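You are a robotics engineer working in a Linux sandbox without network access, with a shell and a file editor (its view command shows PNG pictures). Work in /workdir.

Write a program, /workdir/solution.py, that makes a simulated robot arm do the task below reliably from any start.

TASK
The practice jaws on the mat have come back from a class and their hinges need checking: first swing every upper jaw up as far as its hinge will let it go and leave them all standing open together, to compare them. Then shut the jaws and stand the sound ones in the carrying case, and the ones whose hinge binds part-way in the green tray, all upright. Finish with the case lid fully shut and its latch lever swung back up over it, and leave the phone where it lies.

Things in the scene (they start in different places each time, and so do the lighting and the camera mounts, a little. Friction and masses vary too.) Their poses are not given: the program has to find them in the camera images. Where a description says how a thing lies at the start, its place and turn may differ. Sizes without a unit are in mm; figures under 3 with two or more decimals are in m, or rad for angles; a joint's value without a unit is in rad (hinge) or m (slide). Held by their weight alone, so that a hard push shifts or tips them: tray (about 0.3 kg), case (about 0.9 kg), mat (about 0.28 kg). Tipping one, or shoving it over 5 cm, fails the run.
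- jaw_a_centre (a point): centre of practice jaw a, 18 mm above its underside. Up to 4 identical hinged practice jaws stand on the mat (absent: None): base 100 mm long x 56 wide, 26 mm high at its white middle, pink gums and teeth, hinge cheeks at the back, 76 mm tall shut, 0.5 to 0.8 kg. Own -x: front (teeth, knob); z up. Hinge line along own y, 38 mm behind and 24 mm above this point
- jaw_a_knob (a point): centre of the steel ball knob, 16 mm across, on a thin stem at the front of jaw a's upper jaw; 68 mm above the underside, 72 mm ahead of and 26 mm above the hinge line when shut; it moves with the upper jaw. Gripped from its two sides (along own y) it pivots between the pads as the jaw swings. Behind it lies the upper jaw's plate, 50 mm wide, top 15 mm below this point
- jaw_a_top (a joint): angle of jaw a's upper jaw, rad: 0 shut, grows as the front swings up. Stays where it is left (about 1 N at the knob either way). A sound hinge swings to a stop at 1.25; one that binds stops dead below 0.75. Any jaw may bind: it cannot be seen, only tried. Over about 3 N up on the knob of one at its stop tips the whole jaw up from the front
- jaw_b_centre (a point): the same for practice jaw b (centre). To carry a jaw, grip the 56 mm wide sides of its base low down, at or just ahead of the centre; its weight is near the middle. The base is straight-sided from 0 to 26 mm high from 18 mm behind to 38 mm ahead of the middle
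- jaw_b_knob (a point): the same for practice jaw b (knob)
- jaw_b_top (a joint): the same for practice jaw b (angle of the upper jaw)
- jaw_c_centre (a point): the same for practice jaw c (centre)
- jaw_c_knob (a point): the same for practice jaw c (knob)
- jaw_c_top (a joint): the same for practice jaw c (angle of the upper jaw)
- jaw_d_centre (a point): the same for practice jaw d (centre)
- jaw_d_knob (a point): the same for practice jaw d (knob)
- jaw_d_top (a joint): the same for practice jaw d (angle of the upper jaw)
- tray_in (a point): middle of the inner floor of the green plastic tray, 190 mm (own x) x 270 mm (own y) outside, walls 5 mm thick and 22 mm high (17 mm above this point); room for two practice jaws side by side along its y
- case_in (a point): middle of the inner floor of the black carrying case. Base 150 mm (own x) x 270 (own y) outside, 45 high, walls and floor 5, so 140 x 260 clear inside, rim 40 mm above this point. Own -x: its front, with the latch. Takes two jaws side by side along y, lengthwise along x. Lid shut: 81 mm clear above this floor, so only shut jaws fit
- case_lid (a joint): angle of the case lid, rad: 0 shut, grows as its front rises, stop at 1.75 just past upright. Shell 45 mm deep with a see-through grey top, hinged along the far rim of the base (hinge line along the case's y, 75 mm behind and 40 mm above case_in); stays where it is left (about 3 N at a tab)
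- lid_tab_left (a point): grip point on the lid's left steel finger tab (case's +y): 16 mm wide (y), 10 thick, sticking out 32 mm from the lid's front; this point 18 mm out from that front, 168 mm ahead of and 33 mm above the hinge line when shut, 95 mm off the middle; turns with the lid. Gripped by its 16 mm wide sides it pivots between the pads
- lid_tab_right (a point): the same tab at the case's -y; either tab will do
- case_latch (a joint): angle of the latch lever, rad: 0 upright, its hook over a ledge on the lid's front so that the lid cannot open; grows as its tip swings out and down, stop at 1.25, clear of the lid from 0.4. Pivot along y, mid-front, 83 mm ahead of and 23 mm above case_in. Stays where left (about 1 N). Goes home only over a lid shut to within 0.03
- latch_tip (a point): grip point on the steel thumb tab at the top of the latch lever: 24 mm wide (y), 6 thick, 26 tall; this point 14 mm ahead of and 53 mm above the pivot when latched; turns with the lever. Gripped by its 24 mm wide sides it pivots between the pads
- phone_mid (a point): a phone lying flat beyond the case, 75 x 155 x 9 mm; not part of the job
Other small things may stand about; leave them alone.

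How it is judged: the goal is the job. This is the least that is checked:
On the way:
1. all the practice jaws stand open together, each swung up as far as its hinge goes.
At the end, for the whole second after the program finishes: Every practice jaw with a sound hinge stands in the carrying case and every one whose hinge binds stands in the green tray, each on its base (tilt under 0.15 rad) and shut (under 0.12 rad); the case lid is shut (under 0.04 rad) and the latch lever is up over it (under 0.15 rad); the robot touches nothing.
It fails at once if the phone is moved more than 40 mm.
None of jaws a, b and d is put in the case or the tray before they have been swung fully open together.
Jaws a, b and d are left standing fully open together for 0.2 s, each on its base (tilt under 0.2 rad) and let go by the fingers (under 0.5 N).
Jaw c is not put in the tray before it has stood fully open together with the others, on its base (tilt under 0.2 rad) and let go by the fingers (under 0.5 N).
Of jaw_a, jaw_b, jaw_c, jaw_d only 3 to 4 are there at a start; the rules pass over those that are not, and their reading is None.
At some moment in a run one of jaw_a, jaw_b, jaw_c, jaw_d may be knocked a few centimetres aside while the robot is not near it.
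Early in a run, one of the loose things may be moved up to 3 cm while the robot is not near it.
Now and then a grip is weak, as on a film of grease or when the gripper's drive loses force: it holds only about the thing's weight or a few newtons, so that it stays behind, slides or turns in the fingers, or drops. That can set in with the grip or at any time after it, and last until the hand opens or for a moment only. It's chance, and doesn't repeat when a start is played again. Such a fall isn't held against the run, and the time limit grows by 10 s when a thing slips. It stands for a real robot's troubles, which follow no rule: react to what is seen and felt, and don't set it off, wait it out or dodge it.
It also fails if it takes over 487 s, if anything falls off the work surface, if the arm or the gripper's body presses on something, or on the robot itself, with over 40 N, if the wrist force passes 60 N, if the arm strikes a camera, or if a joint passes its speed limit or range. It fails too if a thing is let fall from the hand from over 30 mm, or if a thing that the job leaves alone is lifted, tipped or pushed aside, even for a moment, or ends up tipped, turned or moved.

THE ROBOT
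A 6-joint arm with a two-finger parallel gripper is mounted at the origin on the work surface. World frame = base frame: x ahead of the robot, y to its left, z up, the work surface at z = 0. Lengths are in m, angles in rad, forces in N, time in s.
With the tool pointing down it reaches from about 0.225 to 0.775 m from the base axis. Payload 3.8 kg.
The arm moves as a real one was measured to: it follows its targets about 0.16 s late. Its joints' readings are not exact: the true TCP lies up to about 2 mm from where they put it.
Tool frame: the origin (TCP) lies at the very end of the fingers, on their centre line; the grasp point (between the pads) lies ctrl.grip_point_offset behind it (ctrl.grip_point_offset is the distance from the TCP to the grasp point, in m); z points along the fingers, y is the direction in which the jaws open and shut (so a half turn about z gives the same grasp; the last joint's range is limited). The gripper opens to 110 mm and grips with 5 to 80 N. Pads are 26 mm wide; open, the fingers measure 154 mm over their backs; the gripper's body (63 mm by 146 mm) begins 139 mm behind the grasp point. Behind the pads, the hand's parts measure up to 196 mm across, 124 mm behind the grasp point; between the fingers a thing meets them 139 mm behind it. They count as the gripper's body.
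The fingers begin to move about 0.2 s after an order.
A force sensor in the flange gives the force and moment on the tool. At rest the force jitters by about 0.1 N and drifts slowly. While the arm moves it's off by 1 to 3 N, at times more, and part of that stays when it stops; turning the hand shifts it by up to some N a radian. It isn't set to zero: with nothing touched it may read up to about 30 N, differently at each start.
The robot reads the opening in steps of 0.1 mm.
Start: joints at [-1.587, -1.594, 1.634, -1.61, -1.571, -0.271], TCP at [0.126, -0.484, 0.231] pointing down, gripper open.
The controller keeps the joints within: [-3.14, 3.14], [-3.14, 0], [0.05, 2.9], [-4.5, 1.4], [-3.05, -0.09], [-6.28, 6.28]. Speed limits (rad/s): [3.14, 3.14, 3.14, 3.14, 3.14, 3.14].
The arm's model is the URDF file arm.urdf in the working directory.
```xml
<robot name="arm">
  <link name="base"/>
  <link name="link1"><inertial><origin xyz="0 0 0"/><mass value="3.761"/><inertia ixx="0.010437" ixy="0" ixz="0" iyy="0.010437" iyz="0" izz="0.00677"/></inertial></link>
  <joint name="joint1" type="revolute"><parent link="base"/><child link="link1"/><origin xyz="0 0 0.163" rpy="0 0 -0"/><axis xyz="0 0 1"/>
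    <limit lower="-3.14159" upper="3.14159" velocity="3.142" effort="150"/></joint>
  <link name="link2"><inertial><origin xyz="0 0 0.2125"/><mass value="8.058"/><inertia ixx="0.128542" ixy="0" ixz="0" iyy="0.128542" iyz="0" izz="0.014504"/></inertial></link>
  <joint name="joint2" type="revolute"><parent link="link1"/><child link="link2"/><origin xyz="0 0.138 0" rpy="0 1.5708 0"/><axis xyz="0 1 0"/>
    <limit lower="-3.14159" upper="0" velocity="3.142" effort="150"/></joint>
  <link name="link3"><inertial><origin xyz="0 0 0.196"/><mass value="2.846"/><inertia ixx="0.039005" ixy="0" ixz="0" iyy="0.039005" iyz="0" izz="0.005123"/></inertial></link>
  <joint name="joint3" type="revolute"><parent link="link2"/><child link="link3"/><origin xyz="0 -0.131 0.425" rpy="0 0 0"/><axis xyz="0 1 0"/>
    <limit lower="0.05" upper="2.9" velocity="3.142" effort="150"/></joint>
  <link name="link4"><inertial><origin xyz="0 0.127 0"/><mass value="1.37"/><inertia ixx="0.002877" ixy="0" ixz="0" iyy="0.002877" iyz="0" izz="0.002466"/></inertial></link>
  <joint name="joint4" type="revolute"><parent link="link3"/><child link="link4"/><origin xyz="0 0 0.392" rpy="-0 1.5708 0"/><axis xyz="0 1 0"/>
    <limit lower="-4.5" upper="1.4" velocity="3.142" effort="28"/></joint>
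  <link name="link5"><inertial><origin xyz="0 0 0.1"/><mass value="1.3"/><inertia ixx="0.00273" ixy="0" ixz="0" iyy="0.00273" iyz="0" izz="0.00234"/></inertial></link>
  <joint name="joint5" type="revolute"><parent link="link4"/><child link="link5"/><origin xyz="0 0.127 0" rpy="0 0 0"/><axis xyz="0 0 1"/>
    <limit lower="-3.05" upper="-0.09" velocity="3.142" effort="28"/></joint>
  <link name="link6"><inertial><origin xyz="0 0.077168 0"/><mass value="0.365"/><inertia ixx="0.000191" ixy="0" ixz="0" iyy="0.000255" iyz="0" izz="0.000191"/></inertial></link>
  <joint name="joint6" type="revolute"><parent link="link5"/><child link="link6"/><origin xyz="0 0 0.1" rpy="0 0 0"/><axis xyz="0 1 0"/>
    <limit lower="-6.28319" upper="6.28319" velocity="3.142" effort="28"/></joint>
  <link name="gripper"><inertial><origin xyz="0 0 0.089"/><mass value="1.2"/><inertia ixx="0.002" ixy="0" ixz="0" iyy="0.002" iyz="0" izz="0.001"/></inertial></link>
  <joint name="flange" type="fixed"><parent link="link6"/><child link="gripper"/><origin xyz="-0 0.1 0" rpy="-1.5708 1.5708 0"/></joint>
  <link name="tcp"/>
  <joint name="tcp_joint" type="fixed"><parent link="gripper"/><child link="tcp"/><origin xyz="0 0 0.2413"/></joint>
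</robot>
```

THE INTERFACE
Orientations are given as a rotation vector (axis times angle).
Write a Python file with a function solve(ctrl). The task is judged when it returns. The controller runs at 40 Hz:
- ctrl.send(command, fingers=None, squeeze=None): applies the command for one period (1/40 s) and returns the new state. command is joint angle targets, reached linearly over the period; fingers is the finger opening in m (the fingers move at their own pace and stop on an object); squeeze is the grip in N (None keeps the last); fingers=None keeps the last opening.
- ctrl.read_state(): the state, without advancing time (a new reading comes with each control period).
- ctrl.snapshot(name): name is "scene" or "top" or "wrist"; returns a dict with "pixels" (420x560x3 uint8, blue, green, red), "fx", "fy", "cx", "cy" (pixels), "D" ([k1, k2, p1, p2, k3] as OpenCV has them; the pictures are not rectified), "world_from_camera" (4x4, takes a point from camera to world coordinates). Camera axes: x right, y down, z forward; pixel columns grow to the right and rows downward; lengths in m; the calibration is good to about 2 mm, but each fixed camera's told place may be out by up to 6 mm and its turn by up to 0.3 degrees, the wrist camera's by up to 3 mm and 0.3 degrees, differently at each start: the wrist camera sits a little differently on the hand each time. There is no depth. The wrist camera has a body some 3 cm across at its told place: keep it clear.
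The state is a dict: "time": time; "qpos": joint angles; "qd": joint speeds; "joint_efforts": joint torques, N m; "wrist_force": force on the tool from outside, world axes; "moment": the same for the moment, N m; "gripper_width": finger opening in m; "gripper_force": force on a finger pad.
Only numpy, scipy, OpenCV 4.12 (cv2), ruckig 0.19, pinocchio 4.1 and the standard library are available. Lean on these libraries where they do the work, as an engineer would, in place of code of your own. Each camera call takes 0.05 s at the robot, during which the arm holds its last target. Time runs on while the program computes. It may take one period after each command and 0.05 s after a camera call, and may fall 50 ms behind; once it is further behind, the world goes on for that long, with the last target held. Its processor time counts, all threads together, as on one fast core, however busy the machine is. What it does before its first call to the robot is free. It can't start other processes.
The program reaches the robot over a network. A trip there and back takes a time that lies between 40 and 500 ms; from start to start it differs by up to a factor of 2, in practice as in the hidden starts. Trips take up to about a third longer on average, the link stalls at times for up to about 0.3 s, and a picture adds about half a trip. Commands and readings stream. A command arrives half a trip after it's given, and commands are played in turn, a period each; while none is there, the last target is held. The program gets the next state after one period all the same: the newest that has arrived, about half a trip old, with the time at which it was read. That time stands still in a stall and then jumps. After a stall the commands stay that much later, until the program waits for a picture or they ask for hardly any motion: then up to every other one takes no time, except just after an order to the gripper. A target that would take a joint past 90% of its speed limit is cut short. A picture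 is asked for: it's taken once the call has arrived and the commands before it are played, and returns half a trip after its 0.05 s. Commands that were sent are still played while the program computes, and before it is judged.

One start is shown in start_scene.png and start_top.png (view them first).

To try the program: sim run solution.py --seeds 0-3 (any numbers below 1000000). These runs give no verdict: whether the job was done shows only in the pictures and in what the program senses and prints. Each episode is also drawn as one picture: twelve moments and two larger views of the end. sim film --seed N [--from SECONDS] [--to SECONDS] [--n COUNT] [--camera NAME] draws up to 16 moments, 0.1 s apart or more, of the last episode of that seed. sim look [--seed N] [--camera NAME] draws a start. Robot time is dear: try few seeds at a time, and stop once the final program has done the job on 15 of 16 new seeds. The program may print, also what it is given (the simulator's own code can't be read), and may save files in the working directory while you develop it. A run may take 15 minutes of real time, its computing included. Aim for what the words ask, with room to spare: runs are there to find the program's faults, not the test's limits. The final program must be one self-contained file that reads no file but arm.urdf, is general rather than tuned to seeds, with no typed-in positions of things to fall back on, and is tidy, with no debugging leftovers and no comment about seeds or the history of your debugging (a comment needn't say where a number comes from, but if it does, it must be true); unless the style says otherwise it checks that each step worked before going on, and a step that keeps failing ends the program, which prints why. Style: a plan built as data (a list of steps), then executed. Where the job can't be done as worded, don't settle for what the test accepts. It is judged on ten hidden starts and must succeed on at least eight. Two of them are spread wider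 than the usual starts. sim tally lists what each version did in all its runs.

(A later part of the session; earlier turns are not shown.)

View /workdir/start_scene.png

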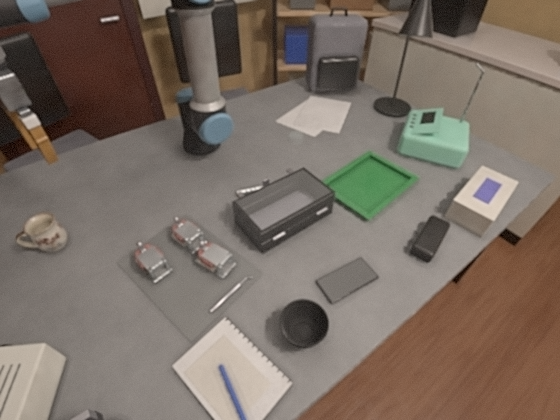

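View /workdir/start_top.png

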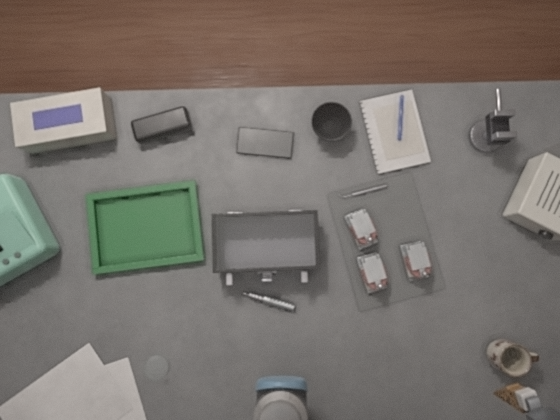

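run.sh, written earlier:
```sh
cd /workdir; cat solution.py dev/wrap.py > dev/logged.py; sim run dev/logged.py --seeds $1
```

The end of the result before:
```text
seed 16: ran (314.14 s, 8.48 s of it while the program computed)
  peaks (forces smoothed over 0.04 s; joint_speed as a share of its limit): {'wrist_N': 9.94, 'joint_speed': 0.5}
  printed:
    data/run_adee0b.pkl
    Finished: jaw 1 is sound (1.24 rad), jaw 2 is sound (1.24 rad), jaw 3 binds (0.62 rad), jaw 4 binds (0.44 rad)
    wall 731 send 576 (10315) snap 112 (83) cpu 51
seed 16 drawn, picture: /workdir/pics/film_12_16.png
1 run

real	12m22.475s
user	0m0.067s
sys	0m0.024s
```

```bash
cd /workdir; python3 dev/show.py adee0b | cut -c1-200
```

View /workdir/m2.png

```text
Traceback (most recent call last):
  File "/workdir/dev/show.py", line 4, in <module>
    L=loadrun(sys.argv[1])
  File "/workdir/dev/vt.py", line 39, in loadrun
    L=pickle.load(open('data/run_%s.pkl'%r,'rb'))
ModuleNotFoundError: No module named 'program'
```

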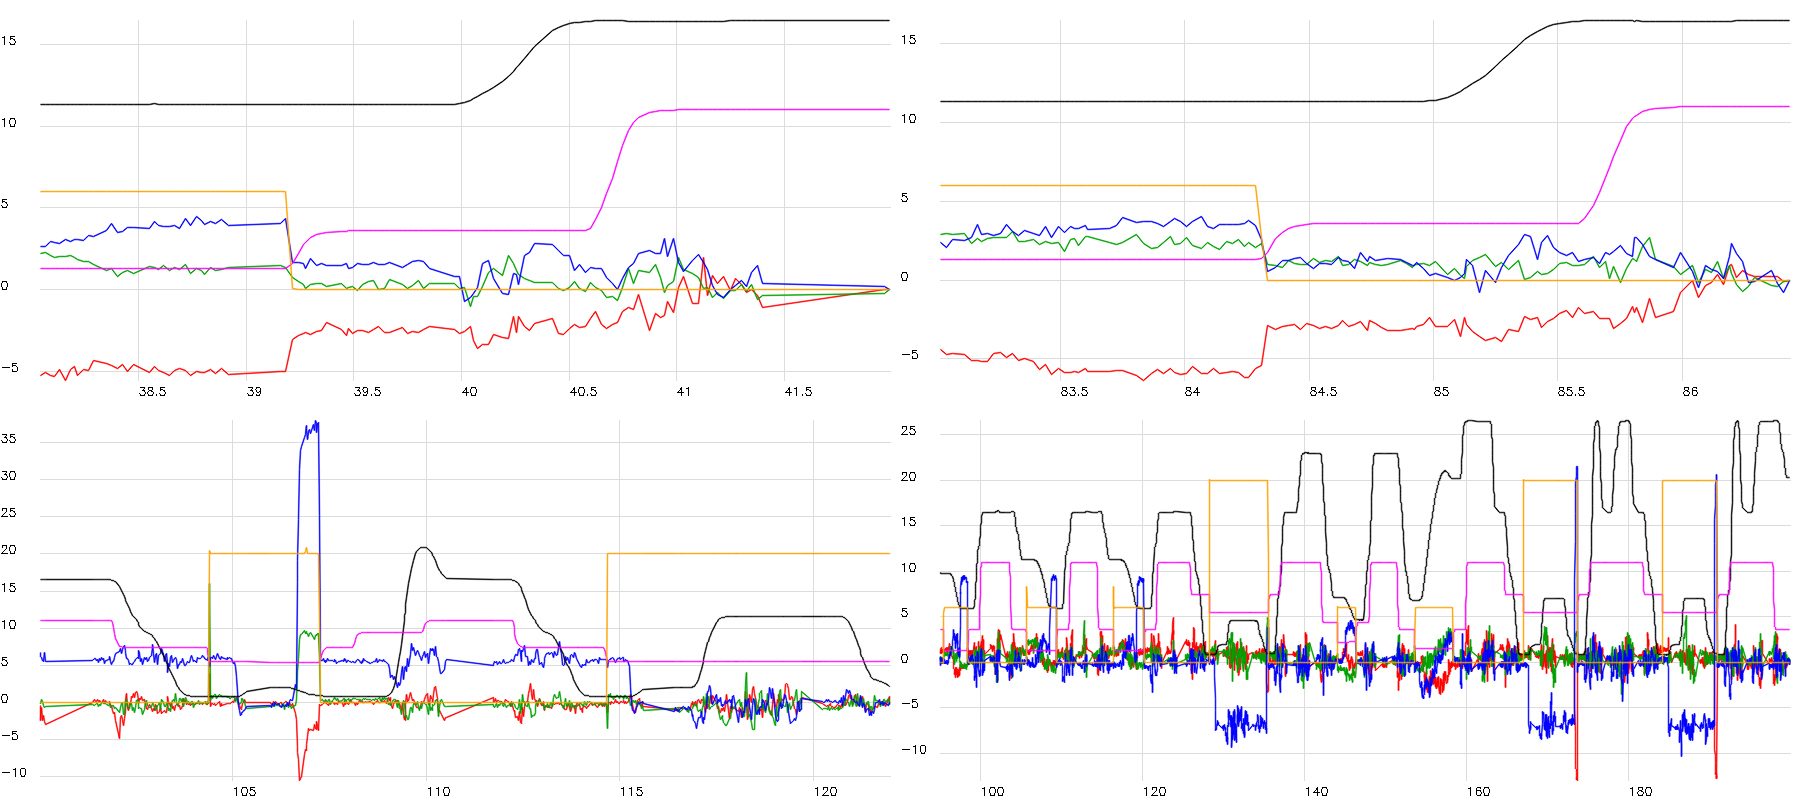

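```bash
cd /workdir; sed -i "s/^def loadrun(r):/def loadrun(r):\n    import sys,solution;sys.modules['program']=solution/" dev/vt.py; python3 dev/show.py adee0b | sed 's/  */ /g; s/np.float64//' | cut -c1-190
```

View /workdir/m2.png

```text
4.7 0.38 0.42 0.44 0.41 0.38 0.38 fit #2 CASE 0.38 [ 0.5183 -0.115 0. -0.0768 0. 0. -0.0155 0. ]
4.7 fit #2 CASE 0.39 [ 0.5179 -0.1149 -0.0013 -0.078 0. 0. 0. 0. ]
8.7 0.38 0.40 0.15 0.33 fit #4 CASE 0.57 [ 0.5189 -0.085 0. -0.0775 0. 0. -0.0062 0. ]
8.7 fit #4 CASE 0.57 [ 0.5186 -0.0849 -0.0006 -0.0775 0. 0. 0. 0. ]
12.5 0.42 0.39 0.38 0.38 fit #6 CASE 0.49 [ 0.5184 -0.0856 -0.0006 -0.0765 0. 0. 0.0054 0. ]
12.5 fit #6 CASE 0.49 [ 0.5186 -0.0857 -0.0007 -0.0765 0. 0. 0. 0. ]
12.5 look_at_case [ 0.5186 -0.0857 -0.0007 -0.0765 0. 0. 0. 0. ]
16.6 0.44 0.93 stereo #8 JAW 0.54 [0.4187 0.256 0.002 0.212 0. 0. 0.0087 0. ] 0.01:0.54 0.01:0.54 0.01:0.54 0.02:0.53 0.04:0.51 0.00:0.54 0.01:0.54 0.01:0.54 tilt 0.00:0.54
20.4 0.94 stereo #10 JAW 0.55 [0.4444 0.1391 0.002 0.2086 0. 0. 0.0386 0. ] 0.03:0.54 0.04:0.55 0.04:0.55 0.03:0.54 0.04:0.55 0.04:0.55 tilt 0.01:0.55
24.3 0.93 stereo #12 JAW 0.51 [0.5489 0.2823 0.002 0.2964 0. 0. 0.0506 0. ] 0.05:0.51 0.04:0.51 0.05:0.51 0.05:0.51 0.06:0.50 0.05:0.51 0.05:0.51 0.05:0.51 tilt 0.00:0.51
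28.2 0.97 stereo #14 JAW 0.55 [0.5686 0.1553 0.002 0.0485 0. 0. 0.037 0. ] 0.04:0.55 0.03:0.55 0.04:0.54 0.03:0.55 0.04:0.55 0.04:0.55 tilt 0.00:0.55
28.2 survey shift [[ 0.1695 -0.4695 -1.1209]
 [ 0.277 -0.3448 -0.7305]
 [ 0.2334 -0.5135 -1.1251]
 [ 0.2591 -0.4705 -0.7892]
 [ 0.2955 -0.4001 -1.2057]
 [ 0.2578 -0.2929 -1.0474]
 [ 0.2723 -0.4112 -1.1072]] tray [ 0.539 -0.4191 0. 0.1034]
28.2 ## 28.7 s done: find the case, the tray and the jaws
30.2 0.92 fit #15 JAW 0.50 [0.5496 0.2831 0.002 0.2924 0. 0. 0.0351 0. ]
33.9 grip 0.0129 6.0
38.3 turn (1.19, 0.16) -> True cmd 0.744 meas 0.634
39.2 turn ((0.6467087713171615), 0.2) -> False cmd 0.647 meas 0.714
39.9 steady_resistance 2.59
39.9 steady_resistance 2.59
40.8 let_go 2.54 at 0.647
44.4 0.92 stereo #17 JAW 0.47 [0.5486 0.2819 0.002 0.3011 0. 0. 0.6189 0. ] 0.41:0.39 0.62:0.47 0.62:0.47 0.62:0.47 0.62:0.47 0.62:0.47 0.62:0.47 0.63:0.47 tilt 0.01:0.48
44.4 ## 45.0 s done: swing jaw 3 up to its stop
46.5 0.96 fit #18 JAW 0.57 [0.5686 0.1549 0.002 0.0567 0. 0. 0.0012 0. ]
50.2 grip 0.0129 6.0
53.6 turn (1.19, 0.16) -> True cmd 0.558 meas 0.463
54.3 turn ((0.47631912192479076), 0.2) -> False cmd 0.476 meas 0.528
54.9 steady_resistance 1.69
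56.0 turn ((0.5963191219247908), 0.05) -> True cmd 0.526 meas 0.494
56.7 steady_resistance 2.98
57.5 let_go 2.90 at 0.526
61.0 0.94 stereo #20 JAW 0.47 [0.5676 0.1544 0.002 0.0598 0. 0. 0.4276 0. ] 0.43:0.47 0.43:0.47 0.43:0.47 0.43:0.47 0.43:0.47 0.43:0.47 0.43:0.47 0.43:0.47 tilt 0.01:0.47
65.0 grip 0.0129 6.0
66.0 turn ((0.22761941008539555), 0.5) -> False cmd 0.228 meas 0.333
68.8 turn (1.19, 0.16) -> True cmd 0.545 meas 0.461
69.5 turn ((0.47391848164622885), 0.2) -> False cmd 0.474 meas 0.523
70.1 steady_resistance 1.90
70.1 steady_resistance 1.90
71.0 let_go 1.89 at 0.474
74.6 0.95 stereo #22 JAW 0.48 [0.5671 0.1537 0.002 0.0713 0. 0. 0.4438 0. ] 0.45:0.48 0.45:0.48 0.45:0.48 0.45:0.48 0.44:0.47 0.45:0.48 0.44:0.48 0.45:0.48 tilt 0.01:0.48
74.6 ## 75.2 s done: swing jaw 4 up to its stop
76.7 0.92 fit #23 JAW 0.53 [0.445 0.1397 0.002 0.2075 0. 0. 0.032 0. ]
80.4 grip 0.0129 6.0
87.9 turn (1.19, 0.16) -> False cmd 1.190 meas 1.110
89.9 turn (1.45, 0.06) -> True cmd 1.308 meas 1.271
90.7 steady_resistance 2.75
91.6 let_go 2.78 at 1.308
95.2 0.95 stereo #25 JAW 0.47 [0.445 0.1396 0.002 0.1855 0. 0. 1.2443 0. ] 1.04:0.38 1.24:0.47 1.25:0.47 1.24:0.47 1.24:0.47 1.24:0.48 tilt 0.01:0.48
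95.2 ## 95.8 s done: swing jaw 2 up to its stop
97.1 0.93 fit #26 JAW 0.54 [0.4193 0.2564 0.002 0.209 0. 0. 0.0011 0. ]
101.0 grip 0.0129 6.0
108.6 turn (1.19, 0.16) -> False cmd 1.190 meas 1.125
110.6 turn (1.45, 0.06) -> True cmd 1.305 meas 1.271
111.4 steady_resistance 2.87
112.2 let_go 2.68 at 1.305
115.8 0.96 stereo #28 JAW 0.47 [0.4192 0.2565 0.002 0.1896 0. 0. 1.2445 0. ] 1.15:0.38 1.24:0.47 1.24:0.47 1.24:0.47 1.24:0.47 1.25:0.47 tilt 0.01:0.47
115.8 ## 116.3 s done: swing jaw 1 up to its stop
117.5 0.95 fit #29 JAW 0.47 [0.4447 0.1394 0.002 0.1869 0. 0. 1.2416 0. ]
119.0 0.95 fit #30 JAW 0.49 [0.42 0.2568 0.002 0.1898 0. 0. 1.2424 0. ]
120.8 0.95 fit #31 JAW 0.50 [0.5671 0.1535 0.002 0.072 0. 0. 0.4355 0. ]
122.6 0.90 fit #32 JAW 0.47 [0.5491 0.2822 0.002 0.3006 0. 0. 0.6188 0. ]
122.6 ## 123.1 s done: have all jaws stand open together
124.5 0.95 fit #33 JAW 0.49 [0.4197 0.2566 0.002 0.1926 0. 0. 1.2457 0. ]
127.9 grip 0.0129 6.0
130.4 turn (-0.045, 0.7) -> False cmd -0.045 meas 0.124
131.2 steady_resistance -9.49
132.1 let_go -9.05 at -0.045
135.6 0.95 stereo #35 JAW 0.55 [ 0.4199 0.2563 0.002 0.192 0. 0. -0.0127 0. ] -0.01:0.55 -0.01:0.55 -0.00:0.54 -0.01:0.55 -0.01:0.55 -0.01:0.55 tilt 0.01:0.55
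135.6 ## 136.1 s done: shut jaw 1
137.4 0.95 fit #36 JAW 0.47 [0.4448 0.1392 0.002 0.188 0. 0. 1.2417 0. ]
140.9 grip 0.0129 6.0
143.3 turn (-0.045, 0.7) -> False cmd -0.045 meas 0.135
144.1 steady_resistance -9.23
144.9 let_go -9.42 at -0.045
148.3 0.96 stereo #38 JAW 0.55 [ 0.4453 0.1393 0.002 0.1879 0. 0. -0.0049 0. ] -0.02:0.55 -0.01:0.55 -0.01:0.54 -0.01:0.55 -0.00:0.55 -0.01:0.55 tilt 0.01:0.55
148.3 ## 148.9 s done: shut jaw 2
150.4 0.94 fit #39 JAW 0.48 [0.5679 0.154 0.002 0.0777 0. 0. 0.4415 0. ]
153.8 grip 0.0129 6.0
155.1 turn (-0.045, 0.7) -> False cmd -0.045 meas 0.083
155.8 steady_resistance -8.37
156.6 let_go -9.19 at -0.045
160.2 0.96 stereo #41 JAW 0.55 [ 0.5672 0.1535 0.002 0.0763 0. 0. -0.0059 0. ] -0.01:0.54 -0.01:0.54 -0.00:0.54 -0.01:0.54 -0.01:0.55 -0.01:0.55 tilt 0.01:0.55
160.2 ## 160.7 s done: shut jaw 4
162.2 0.90 fit #42 JAW 0.47 [0.5489 0.2823 0.002 0.301 0. 0. 0.625 0. ]
165.6 grip 0.0129 6.0
167.2 turn (-0.045, 0.7) -> False cmd -0.045 meas 0.098
167.9 steady_resistance -8.87
168.7 let_go -8.80 at -0.045
172.2 0.94 stereo #44 JAW 0.52 [ 0.5494 0.2819 0.002 0.3028 0. 0. -0.0075 0. ] -0.00:0.52 0.00:0.52 -0.00:0.52 -0.01:0.52 -0.01:0.52 -0.01:0.52 tilt 0.01:0.52
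172.2 ## 172.7 s done: shut jaw 3
176.7 0.38 0.38 fit #46 CASE 0.49 [ 0.5184 -0.0857 -0.0007 -0.0769 0. 0. 0.0042 0. ]
176.7 fit #46 CASE 0.49 [ 0.5185 -0.0857 -0.0004 -0.0765 0. 0. 0. 0. ]
176.7 look_at_case [ 0.5185 -0.0857 -0.0004 -0.0765 0. 0. 0. 0. ]
180.4 grip 0.0220 6.0
182.0 turn (0.75, 0.8) -> False cmd 0.750 meas 0.615
182.9 let_go 2.46 at 0.750
186.5 0.39 0.39 fit #48 CASE 0.50 [ 0.5183 -0.0857 -0.0004 -0.0763 0. 0. 0.0026 0. ]
186.5 fit #48 CASE 0.50 [ 0.5184 -0.0858 -0.0002 -0.0764 0. 0. 0. 0. ]
186.5 look_at_case [ 0.5184 -0.0858 -0.0002 -0.0764 0. 0. 0. 0.7 ]
186.5 ## 187.1 s done: open the latch
190.1 grip 0.0147 6.0
194.2 turn (1.7, 0.5) -> False cmd 1.700 meas 1.496
195.2 let_go 1.75 at 1.700
198.7 0.31 0.38 fit #50 CASE 0.57 [ 0.5271 -0.0869 -0.0002 -0.0959 0. 0. 1.6272 0.7 ]
198.7 look_at_case [ 0.5271 -0.0869 -0.0002 -0.0959 0. 0. 1.6272 0.7 ]
198.7 ## 199.3 s done: open the lid
201.0 0.93 fit #51 JAW 0.53 [0.5679 0.1537 0.002 0.0756 0. 0. 0.0009 0. ]
201.0 grips_for crowded False pick [0.5642 0.1533 0.008 0.0763 0. 0. ] put [ 0.5422 -0.4778 0.011 0.1046 0. 0. ]
201.0 way_between [[0.564, 0.153, 0.11], [0.55, 0.155, 0.11], [0.55, 0.155, 0.11], [0.49, -0.473, 0.11], [0.49, -0.473, 0.053], [0.542, -0.478, 0.053]]
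205.6 grip 0.0545 18.0
206.5 0.27 fit #53 JAW 0.49 [0.5663 0.1534 0.0144 0.0725 0.0038 0. 0. 0. ]
206.5 sag_in_hand 0.0 w 0.0545 f 18.0
211.9 0.26 fit #54 JAW 0.51 [ 0.5453 -0.477 0.0328 0.1029 -0.0173 0. 0. 0. ]
211.9 sag_in_hand 0.0 w 0.0545 f 18.0
218.6 0.87 stereo #56 JAW 0.57 [ 0.5451 -0.4782 0.005 0.1037 0. 0. 0.0091 0. ] -0.00:0.57 0.01:0.57 0.01:0.56 0.00:0.57 0.01:0.57 0.01:0.57 tilt 0.00:0.57
218.6 ## 219.1 s done: stand jaw 4 in the tray
221.4 0.93 fit #57 JAW 0.51 [ 0.5499 0.2824 0.002 0.2992 0. 0. -0.0126 0. ]
221.4 grips_for crowded False pick [0.5465 0.281 0.008 0.3028 0. 0. ] put [ 0.5301 -0.3628 0.011 0.1046 0. 0. ]
221.4 way_between [[0.546, 0.281, 0.11], [0.501, -0.36, 0.11], [0.501, -0.36, 0.053], [0.53, -0.363, 0.053]]
226.1 grip 0.0545 18.0
227.1 0.24 fit #59 JAW 0.47 [ 0.5486 0.2817 0.0145 0.2999 -0.0087 0. 0. 0. ]
227.1 sag_in_hand 0.0 w 0.0545 f 18.0
232.1 0.24 fit #60 JAW 0.50 [ 0.5325 -0.3621 0.0329 0.1023 -0.0144 0. 0. 0. ]
232.1 sag_in_hand 0.0 w 0.0545 f 18.0
238.8 0.87 stereo #62 JAW 0.56 [ 0.5325 -0.3633 0.005 0.1045 0. 0. -0.0121 0. ] -0.01:0.56 -0.00:0.56 0.01:0.56 -0.00:0.56 -0.01:0.56 -0.01:0.57 tilt 0.01:0.57
238.8 ## 239.5 s done: stand jaw 3 in the tray
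241.4 0.93 fit #63 JAW 0.53 [ 0.4458 0.1397 0.002 0.1891 0. 0. -0.005 0. ]
241.4 grips_for crowded False pick [0.4424 0.1388 0.008 0.1879 0. 0. ] put [ 0.5186 -0.1444 0.0108 -0.0959 0. 0. ]
241.4 way_between [[0.442, 0.139, 0.1], [0.519, -0.144, 0.1]]
245.3 grip 0.0545 18.0
246.3 0.27 fit #64 JAW 0.48 [ 0.4453 0.1394 0.0145 0.1848 -0.0116 0. 0. 0. ]
246.3 sag_in_hand 0.0 w 0.0545 f 18.0
249.9 0.26 fit #65 JAW 0.50 [ 0.5198 -0.1443 0.0324 -0.0994 0.0183 0. 0. 0. ]
249.9 sag_in_hand 0.0 w 0.0545 f 18.0
256.7 0.93 stereo #67 JAW 0.56 [ 0.5212 -0.1456 0.005 -0.0971 0. 0. -0.0259 0. ] -0.02:0.56 -0.02:0.56 -0.01:0.55 -0.02:0.56 -0.03:0.56 -0.02:0.56 tilt 0.01:0.56
256.7 ## 257.1 s done: stand jaw 2 in the case
258.8 0.93 fit #68 JAW 0.53 [ 0.4202 0.2566 0.002 0.1902 0. 0. -0.0068 0. ]
258.8 grips_for crowded False pick [0.4169 0.2557 0.008 0.192 0. 0. ] put [ 0.5297 -0.0289 0.0108 -0.0959 0. 0. ]
258.8 way_between [[0.417, 0.256, 0.075], [0.53, -0.029, 0.075]]
262.8 grip 0.0545 18.0
263.8 0.27 fit #69 JAW 0.48 [ 0.4197 0.2561 0.0147 0.1888 -0.0179 0. 0. 0. ]
263.8 sag_in_hand 0.0 w 0.0545 f 18.0
267.2 0.26 fit #70 JAW 0.51 [ 0.5307 -0.029 0.0331 -0.1 0.0123 0. 0. 0. ]
267.2 sag_in_hand 0.0 w 0.0545 f 18.0
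274.1 0.93 stereo #72 JAW 0.55 [ 0.5324 -0.0302 0.005 -0.0953 0. 0. -0.011 0. ] -0.01:0.55 -0.01:0.55 -0.01:0.54 -0.01:0.55 -0.01:0.55 -0.01:0.55 tilt 0.01:0.55
274.1 ## 274.6 s done: stand jaw 1 in the case
275.5 0.93 fit #73 JAW 0.59 [ 0.5317 -0.0304 0.005 -0.0888 0. 0. -0.0442 0. ]
277.3 0.93 fit #74 JAW 0.59 [ 0.5208 -0.1456 0.005 -0.0924 0. 0. -0.0216 0. ]
279.4 0.82 fit #75 JAW 0.60 [ 0.5323 -0.3637 0.005 0.1113 0. 0. -0.0474 0. ]
281.2 0.85 fit #76 JAW 0.60 [ 0.5446 -0.4785 0.005 0.109 0. 0. -0.0186 0. ]
281.2 ## 281.7 s done: have all jaws stand shut in their places
285.6 0.42 0.36 fit #78 CASE 0.57 [ 0.5271 -0.0869 -0.0002 -0.0936 0. 0. 1.6257 0.7 ]
285.6 look_at_case [ 0.5271 -0.0869 -0.0002 -0.0936 0. 0. 1.6257 0.7 ]
289.2 grip 0.0145 6.0
293.1 turn (-0.018, 0.5) -> False cmd -0.018 meas 0.119
293.9 steady_resistance -2.88
294.3 turn (-0.036, 0.5) -> False cmd -0.036 meas -0.017
294.9 steady_resistance -8.98
295.8 let_go -10.47 at -0.036
299.4 0.38 0.38 fit #80 CASE 0.50 [ 0.5251 -0.0876 -0.0002 -0.0998 0. 0. 0.0019 0.7 ]
299.4 fit #80 CASE 0.50 [ 0.5252 -0.0875 -0.0002 -0.0994 0. 0. 0. 0.7 ]
299.4 look_at_case [ 0.5252 -0.0875 -0.0002 -0.0994 0. 0. 0. 0.68 ]
299.4 ## 300.0 s done: shut the lid
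303.2 grip 0.0220 6.0
304.9 turn (-0.06, 0.7) -> False cmd -0.060 meas 0.211
305.7 steady_resistance -1.97
306.3 turn (-0.12, 0.7) -> False cmd -0.120 meas -0.060
306.9 steady_resistance -6.62
307.9 let_go -6.83 at -0.120
311.5 0.38 0.38 fit #82 CASE 0.49 [ 0.5251 -0.0875 -0.0002 -0.0988 0. 0. 0.002 0.68 ]
311.5 fit #82 CASE 0.49 [ 0.5252 -0.0875 -0.0003 -0.0989 0. 0. 0. 0.68 ]
311.5 look_at_case [ 0.5252 -0.0875 -0.0003 -0.0989 0. 0. 0. 0. ]
311.5 ## 312.0 s done: swing the latch up
312.4 ## 312.4 s done: withdraw the hand
312.4 ## Finished: jaw 1 is sound (1.24 rad), jaw 2 is sound (1.24 rad), jaw 3 binds (0.62 rad), jaw 4 binds (0.44 rad)
```

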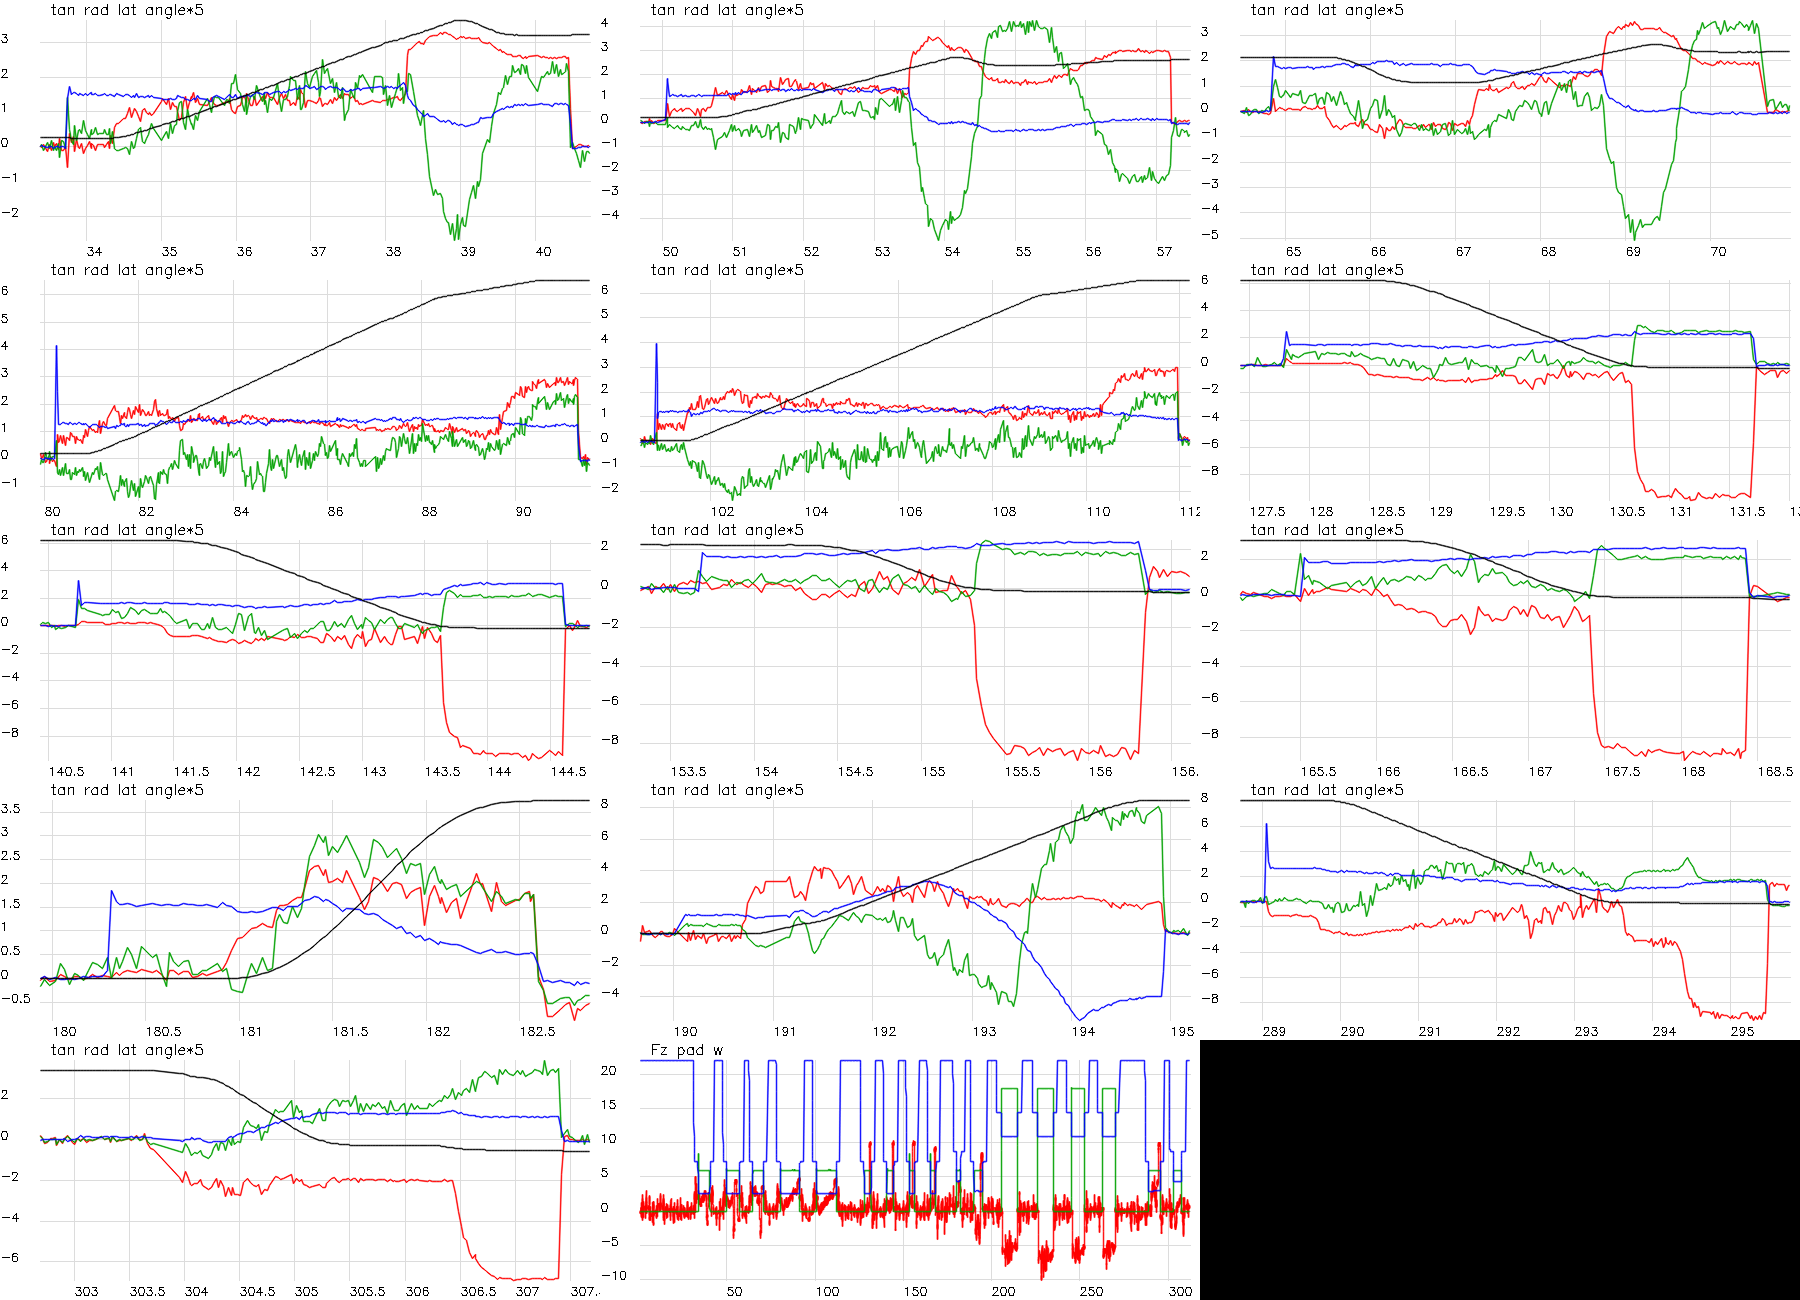

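```bash
cd /workdir; python3 - <<'E'
import sys;sys.path.insert(0,'dev');sys.path.insert(0,'.')
from vt import *
from solution import *
ims=[]
for r in('602c0c','54f476','0d4fbc','adee0b'):
    L=loadrun(r)
    class C:
        def read_state(s):return L['states'][0]
    arm=Arm(C());arm.readings=deque()
    for s in L['states']:arm.record(s)
    print(r,[f[3][[0,1,3,6]].round(4).tolist() for f in L['fits'] if f[1]=='CASE'][::1][-9:])
    for x in L['swings']:
        t,ix,h,pose=x[:4];free=x[-1]
        if h[0]==-97 and pose[LID]<1:
            hinge=[x for x in LID_TABS if x.handle==h][0];sw=Swing(arm,hinge,pose);sw.free=[Reading(*r) for r in free]
            rr=[r for r in arm.readings if t<r.time<t+4.7];A=np.array([sw.angle_at(r) for r in rr]);F=np.array([load([r],sw.free,.008) for r in rr]);ey=rotation_of(pose)[:,1];tan=np.array([hinge.opening_direction(pose,a) for a in A])
            ims.append(plot([(A,-(F*tan).sum(1)),(A,(F*np.cross(tan,ey)).sum(1)),(A,F@ey),(A,F@rotation_of(pose)[:,0])],700,350,'%s y %d tan rad lat fx'%(r,h[1])))
cv2.imwrite('m2.png',sheet(ims,2))
s=pickle.load(open(glob.glob('data/survey*')[0],'rb'));P=Model([Prism(rectangle(-37.5,37.5,-77.5,77.5),0,9)],5);g=[]
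for f in open('looks.txt'):
    v=View({**s[1],'pixels':cv2.imread(f.strip())});c=case_in(v)
    _,p=v.match_edges(P,variants(make_pose(to_world(c,np.array([.17,0,0]))),YAW,np.arange(-8,9)*.06),.09,[(CASE,c)])
    o=to_own(c,to_world(p,P.parts[0].corners));g.append(round((o[:,0].min()-.075)*1e3))
print(sorted(g))
E
```

View /workdir/m2.png

```text
602c0c [[0.5747, 0.0085, -0.0381, -0.0109], [0.5742, 0.0086, -0.038, -0.0041], [0.5745, 0.0087, -0.0391, -0.0087], [0.5745, 0.0088, -0.0402, -0.0088], [0.5746, 0.009, -0.04, 1.684], [0.5746, 0.0093, -0.0429, 1.6882], [0.5739, 0.0088, -0.0444, 0.0006], [0.5776, 0.0087, -0.0443, -0.053], [0.5746, 0.0088, -0.049, -0.0128]]
54f476 [[0.6161, -0.009, -0.0207, 0.0], [0.6145, -0.0005, -0.0218, 1.6531], [0.6167, -0.0068, -0.0237, 0.0], [0.6129, -0.0016, -0.0355, 0.0156], [0.6132, -0.0017, -0.0328, 0.0], [0.6128, -0.0019, -0.0275, 0.0004], [0.6129, -0.0019, -0.0282, 0.0], [0.6135, -0.0019, -0.0322, 0.0029], [0.6138, -0.0022, -0.0308, 0.0]]
0d4fbc [[0.5857, 0.0282, 0.0071, 0.0], [0.5825, 0.0333, 0.0001, 1.6783], [0.5862, 0.0364, 0.0037, 0.0], [0.582, 0.0331, 0.0004, 0.0145], [0.5825, 0.0335, -0.0019, 0.0], [0.5819, 0.0331, 0.0021, 0.011], [0.5825, 0.033, 0.0013, 0.0], [0.582, 0.0331, 0.0012, 0.0114], [0.5825, 0.0334, -0.0024, 0.0]]
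adee0b [[0.5185, -0.0857, -0.0765, 0.0], [0.5183, -0.0857, -0.0763, 0.0026], [0.5184, -0.0858, -0.0764, 0.0], [0.5271, -0.0869, -0.0959, 1.6272], [0.5271, -0.0869, -0.0936, 1.6257], [0.5251, -0.0876, -0.0998, 0.0019], [0.5252, -0.0875, -0.0994, 0.0], [0.5251, -0.0875, -0.0988, 0.002], [0.5252, -0.0875, -0.0989, 0.0]]
[9, 9, 10, 24, 30, 32, 40, 41, 41, 43, 43, 47, 55, 57, 58, 63, 66, 70, 70, 73, 77, 80, 88, 90, 92, 93, 100, 106, 122, 135]
```

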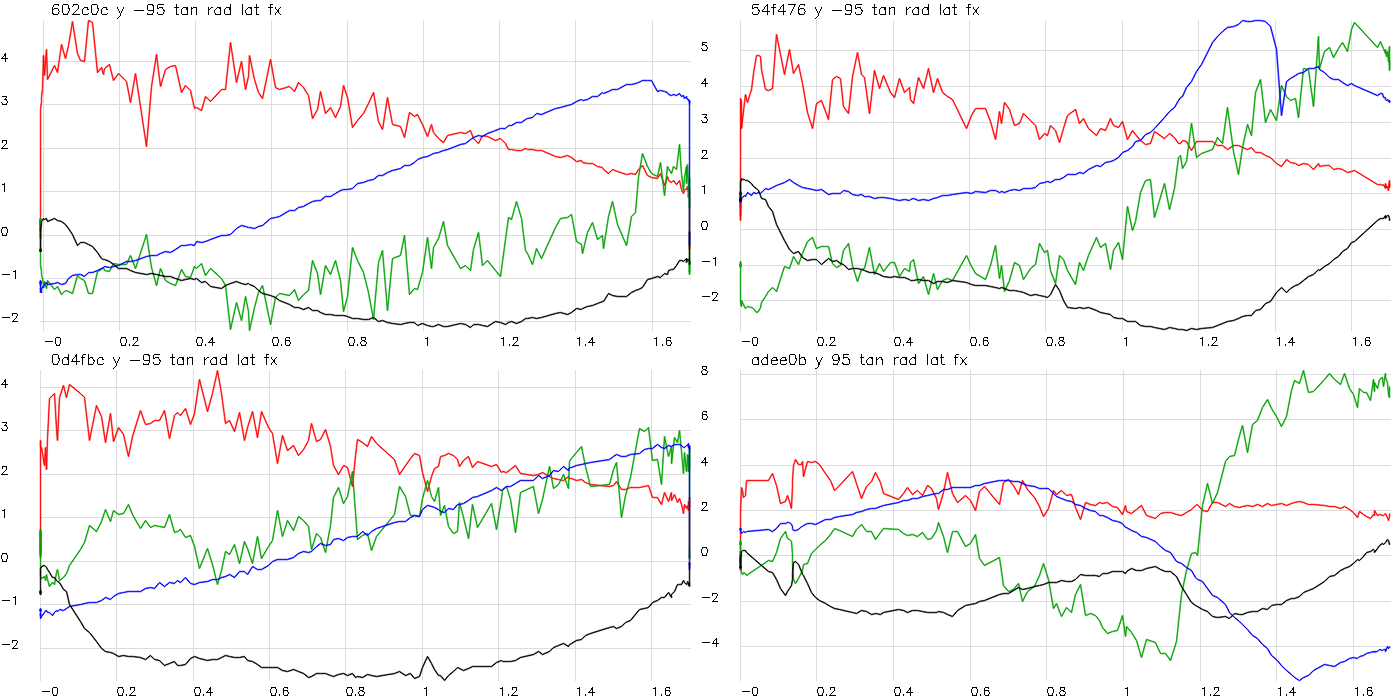

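```bash
cd /workdir; PYTHONPATH=dev python3 - <<'E'
from ed import *
import ed
# motion
rep('speed=0.5, acceleration=1.5, abort=None','speed=0.5, acceleration=2.5, abort=None')
rep('clock + len(shares) - min(7, len(shares) // 2)','clock + len(shares) - min(6, len(shares) // 2)')
rep('''        self.wait(0.45)
        view = View''','''        self.wait(0.28)
        view = View''')
rep('''        self.wait(0.4)
        opening = self.now.width''','''        self.wait(0.35)
        opening = self.now.width''')
# survey and looks
span('def jaw_spots(','def tray_in','''def jaw_spots(view):
    """(Score, rough pose) of each jaw that the top camera may be seeing within the arm's reach."""
    spots = []
    for points in view.blobs(view.pink, 0.04, 7):
        centre = points.mean(axis=0)
        if centre[X] > 0.2 and np.hypot(*centre[:2]) < 0.83:
            guess = make_pose([centre[X] + 0.015, centre[Y], MAT_TOP])
            score, pose = view.match_colour(JAW, view.pink, variants(guess, YAW, np.arange(-4, 5) * 0.2), 0.04, 1)
            if score > 0.25 and all(apart(pose, spot) > 0.055 for _, spot in spots):
                spots.append((score, pose))
    return spots


def still_in_place(view, pose, hiding):
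    """Whether a picture shows most of a jaw, and in this pose."""
    points = JAW.edge_points(pose, view.eye)[0]
    pixels = view.project(points)[None].astype(np.float32)
    if cv2.remap(view.clear, pixels, None, cv2.INTER_NEAREST).mean() < 0.8:
        return False
    colour, rough = view.match_colour(JAW, view.pink, [pose], 0.02)
    edges, seen = fit([view], JAW, pose, {X: 2 * MM, Y: 2 * MM, YAW: 0.03, TOP: 0.03}, hiding)
    return (colour > 0.65 and apart(rough, pose) < 0.008 and edges > 0.42
            and np.all(np.abs(seen - pose)[[X, Y, YAW, TOP]] < [2 * MM, 2 * MM, 0.02, 0.045]))


''')
span('    def look_from(','    def sides_of','''    def look_from(self, pose, camera_x, height, pitch, side, open_wide=False):
        """One of a stereo pair of wrist pictures, taken above the point `camera_x` along a thing's x axis."""
        goal = make_pose([pose[X], pose[Y], height], pose[YAW], pitch)
        goal[:2] += (rotation_of(pose) @ [camera_x, side * 0.075, 0] - rotation_of(goal) @ CAMERA_IN_HAND)[:2]
        if self.meets_lid([goal], FULLY_OPEN):
            goal[Z] = 0.27
        self.go(goal)
        if open_wide and self.arm.now.width < FULLY_OPEN - 2 * MM:
            self.arm.fingers(FULLY_OPEN)
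            self.arm.wait(0.2)
        self.view, self.viewed_from = self.arm.wrist_view(), self.arm.target
        return self.view

    @property
    def view_is_fresh(self):
        """The hand has not moved since the last look."""
        return np.array_equal(self.arm.target, self.viewed_from)

''')
rep('self.look_from(self.case, *stance, side)','self.look_from(self.case, *stance, side, not raised)')
rep('''        self.jaws, self.case, self.tray = [], None, None
''','''        self.jaws, self.case, self.tray = [], None, None
        self.view, self.viewed_from = None, None    # the last look, and the hand's pose for it
        self.case_view = None                       # the last look that was at the case
''')
span('    def survey(self)','    def look_at_tray','''    def survey(self):
        """Find everything from above; then make sure of the case, and of any doubtful jaw, from close by."""
        if self.tray is not None:
            self.arm.travel(self.arm.start, 0.27)
        view = self.top_view()
        self.tray, spots = tray_in(view), jaw_spots(view)
        if self.tray is None:
            raise StepFailed("the tray was not found")
        view.ignore(to_world(self.tray, TRAY_OUTLINE.corners))
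        self.case, self.jaws = case_in(view), []
        self.look_at_case()
        for score, spot in sorted(spots, key=lambda found: -found[1][X]):
            jaw = Jaw(f"jaw {len(self.jaws) + 1}", spot)
            if (score > 0.55 and len(spots) <= 4) or self.find_jaw(jaw):
                self.jaws.append(jaw)
        if not 3 <= len(self.jaws) <= 4:
            raise StepFailed(f"{len(self.jaws)} jaws were found")

''')
rep('''    def look_at_case(self):
        for _ in range(3):''','''    def look_at_case(self):
        if self.view_is_fresh and self.view is self.case_view:
            return
        for _ in range(4):''')
rep('''            if score < 0.4:
                self.case[LID] = LID_OPEN
                continue
''','''            if score < 0.42:    # try again from higher up, or lower down
                self.case[LID] = 0.0 if raised and pose[LID] < LID_RAISED else LID_OPEN
                continue
''')
rep('''            if moved < 0.025 and self.lid_raised == raised:
''','''            if moved < 0.035 and self.lid_raised == raised:
                self.case_view = self.view
''')
span('    def find_jaw(','class Job:','''    def find_jaw(self, jaw):
        """Look for a jaw near where it was last known to be, and update its pose.  False if it is not there."""
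        guess, others = jaw.pose, self.others(jaw)
        hiding = [(JAW, other) for other in others if 0.07 < apart(guess, other) < 0.16]
        if jaw.measured and self.view_is_fresh and still_in_place(self.view, jaw.pose, hiding):
            return True
        for _ in range(3):
            floor = MAT_TOP if self.container_of(guess) is None else FLOOR_TOP
            guess = changed(make_pose([guess[X], guess[Y], floor], guess[YAW]), TOP, guess[TOP])
            near, far = self.sides_of(guess)
            view = self.look_from(guess, -0.025, 0.165, 0.0, near)
            jaw.measured = jaw.measured and still_in_place(view, jaw.pose, hiding)
            if jaw.measured:
                return True
            score, rough = jaw_by_colour(view, guess)
            if score < 0.45 or any(apart(rough, other) < 0.04 for other in others):
                break
            if apart(rough, guess) < 0.025 and abs(wrap(rough[YAW] - guess[YAW])) < 0.35:
                views = [view, self.look_from(guess, -0.025, 0.165, 0.0, far)]
                edges, rough = jaw_by_edges(views, rough, guess, hiding)
                if edges > 0.4:
                    jaw.pose, jaw.measured = rough, True
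                    return True
            guess = rough
        return False

    def look_at_jaw(self, jaw):
        if self.find_jaw(jaw):
            return
        spots = [spot for _, spot in jaw_spots(self.top_view(away_from=jaw.pose))]
        for spot in sorted(spots, key=partial(apart, jaw.pose)):
            known, jaw.pose = jaw.pose, changed(spot, TOP, jaw.pose[TOP])
            if all(apart(spot, other) > 0.05 for other in self.others(jaw)) and self.find_jaw(jaw):
                return
            jaw.pose = known
        raise StepFailed(f"{jaw.name} was not found standing on its base")


''')
rep('''        self.looked_from = None      # where the hand was after the last look at the case
        self.lid_pressed = False     #''','''        self.lid_pressed = False    #''')
span('    def seen_case(','    def latch_is_open','''    def seen_case(self):
        self.scene.look_at_case()
        return self.scene.case

''')
rep('''        if felt is not None and abs(angle - felt) < 0.08 and not BINDS_BELOW + 0.07 < angle < SOUND_STOP - 0.06:
''','''        if felt is not None and -0.06 < felt - angle < 0.12 and not BINDS_BELOW + 0.07 < angle < SOUND_STOP - 0.05:
''')
rep('''    def home_of(self''','''    def was_shut(self, jaw):
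        """Felt to go home, or else seen to be shut; it is looked at again before it is carried."""
        return jaw.felt_shut or self.is_shut(jaw)

    def home_of(self''')
rep('''    stop: float = None         # the angle at which the upper jaw was then seen to stand
''','''    stop: float = None         # the angle at which the upper jaw was then seen to stand
    felt_shut: bool = False
''')
rep('''        swing.press_home(0.7, 0.045)''','''        jaw.felt_shut = swing.press_home(0.9, 0.045)''')
rep('"shut {}", job.is_shut,','"shut {}", job.was_shut,')
span('        last_stretch = SOUND_STOP - 0.06','        bore_on_stop','''        while swing.angle < BINDS_BELOW + 0.15 and swing.turn(BINDS_BELOW + 0.16, 0.18, blocked):
            # The readings come late, so the hand has overshot: lower the jaw back on to its base.
            swing.turn(min(swing.angle_at(arm.recent(0.1)[0]) + 0.04, swing.angle), 0.3)
            if swing.steady_resistance() > threshold() - 0.15 or swing.turn(swing.angle + 0.12, 0.05, blocked):
                break
        else:
            if not swing.turn(SOUND_STOP - 0.04, 0.4, blocked):
                swing.turn(SOUND_STOP + 0.2, 0.06, blocked)
        arm.wait(0.4)
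''')
rep('''        """Release the handle.  Returns the resistance that vanished as the fingers opened."""
        held, free = self.arm.release(self.opening)
''','''        """Release the handle.  Returns the resistance that vanished as the fingers opened."""
        held, free = self.arm.release(self.opening)
        if held[-1].width < self.hinge.width - 6 * MM:
            raise StepFailed("the handle slipped out of the fingers")
''')
span('    def set_down(','    def pick_up','''    def set_down(self, height, sag):
        """Lower whatever is still held until it stands, by feel if its sag is not known, and let go."""
        arm = self.arm
        if arm.now.width > 5 * MM:
            goal = changed(arm.target, Z, min(height + (sag or 0), arm.target[Z]))
            if sag is None:
                self.lower_by_feel(goal, 0.025)
            else:
                arm.move(goal, speed=0.06, acceleration=0.3)
            arm.wait(0.1)
        arm.release(JAW_CLEARING)

''')
rep('speed=0.12, acceleration=0.6)','speed=0.15, acceleration=0.8)')
rep('''changed(put, Z, put[Z] + 0.03), speed=0.15, acceleration=0.8)''','''changed(put, Z, put[Z] + 0.03), speed=0.2, acceleration=1.0)''')
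rep('swing.turn(LID_OPEN, 0.5)','swing.turn(LID_OPEN, 0.55)')
rep('swing.press_home(0.5, 0.018)','swing.press_home(0.6, 0.025)')
rep('swing.press_home(0.7, 0.06)','swing.press_home(0.8, 0.07)')
save()
w=open('dev/wrap.py').read()
w=w.replace("_pr = print","""_sp = still_in_place
def still_in_place(*a):
    r = _sp(*a); _ev('still %s' % r); return r
_pr = print""")
open('dev/wrap.py','w').write(w)
E
sed -i 's/sp=jaw_spots(view)/sc=jaw_spots(view);sp=[p for _,p in sc]/; s/return im\[110:400,60:500\],.*/return im[110:400,60:500],str(np.round([x for x,_ in sc],2))/' dev/t8.py; python3 dev/t8.py | tr '\n' ' '; time sh dev/run.sh 12,20,30,31
```

```text
10 [0.88 0.78 0.7 ] 11 [0.86 0.91 0.89 0.87] 12 [0.84 0.86 0.87 0.84] 13 [0.72 0.57 0.57] 14 [0.85 0.89 0.9  0.88] 15 [0.78 0.8  0.85] 16 [0.73 0.78 0.76 0.77] 17 [0.84 0.73 0.8 ] 18 [0.83 0.8  0.84 0.83] 19 [0.92 0.89 0.89 0.86] 20 [0.87 0.83 0.81 0.85] 21 [0.85 0.88 0.87 0.86] 22 [0.87 0.86 0.88 0.85] 23 [0.86 0.87 0.83] 24 [0.77 0.67 0.56 0.48] 25 [0.87 0.85 0.85] 26 [0.79 0.78 0.77 0.75] 27 [0.9  0.88 0.81] 28 [0.87 0.89 0.87 0.85] 29 [0.91 0.9  0.84 0.84] 30 [0.84 0.85 0.84] 31 [0.89 0.89 0.82 0.84] 32 [0.72 0.73 0.71 0.56] 33 [0.85 0.82 0.83 0.85] 34 [0.58 0.52 0.43] 35 [0.84 0.88 0.87 0.87] 36 [0.89 0.85 0.85 0.86] 37 [0.87 0.78 0.8  0.78] 38 [0.89 0.82 0.82 0.81] 39 [0.67 0.69 0.69 0.74] seed 12: ran (258.28 s, 7.88 s of it while the program computed)
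  peaks (forces smoothed over 0.04 s; joint_speed as a share of its limit): {'wrist_N': 11.39, 'joint_speed': 0.8}
  printed:
    data/run_f5152f.pkl
    Finished: jaw 1 is sound (1.23 rad), jaw 2 binds (0.45 rad), jaw 3 is sound (1.23 rad), jaw 4 binds (0.62 rad)
    wall 561 send 411 (7925) snap 116 (65) cpu 39
seed 20: ran (234.68 s, 7.27 s of it while the program computed)
  peaks (forces smoothed over 0.04 s; joint_speed as a share of its limit): {'wrist_N': 13.53, 'joint_speed': 0.55}
  printed:
    data/run_f37ff2.pkl
    Finished: jaw 1 binds (0.45 rad), jaw 2 is sound (1.24 rad), jaw 3 binds (0.61 rad), jaw 4 is sound (1.24 rad)
    wall 522 send 400 (7679) snap 88 (67) cpu 38
seed 30: ran (181.7 s, 6.52 s of it while the program computed)
  peaks (forces smoothed over 0.04 s; joint_speed as a share of its limit): {'wrist_N': 9.76, 'joint_speed': 0.52}
  printed:
    data/run_567041.pkl
    Finished: jaw 1 is sound (1.25 rad), jaw 2 binds (0.61 rad), jaw 3 binds (0.43 rad)
    wall 419 send 307 (6004) snap 85 (52) cpu 30
seed 31: ran (230.79 s, 8.01 s of it while the program computed)
  peaks (forces smoothed over 0.04 s; joint_speed as a share of its limit): {'wrist_N': 12.72, 'joint_speed': 0.58}
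  printed:
    data/run_7d7751.pkl
    Finished: jaw 1 is sound (1.23 rad), jaw 2 binds (0.46 rad), jaw 3 binds (0.63 rad), jaw 4 is sound (1.23 rad)
    wall 514 send 394 (7604) snap 85 (63) cpu 39
seed 12 drawn, picture: /workdir/pics/film_16_12.png
seed 20 drawn, picture: /workdir/pics/film_16_20.png
seed 30 drawn, picture: /workdir/pics/film_16_30.png
seed 31 drawn, picture: /workdir/pics/film_16_31.png
4 run

real	9m32.411s
user	0m0.063s
sys	0m0.017s
```

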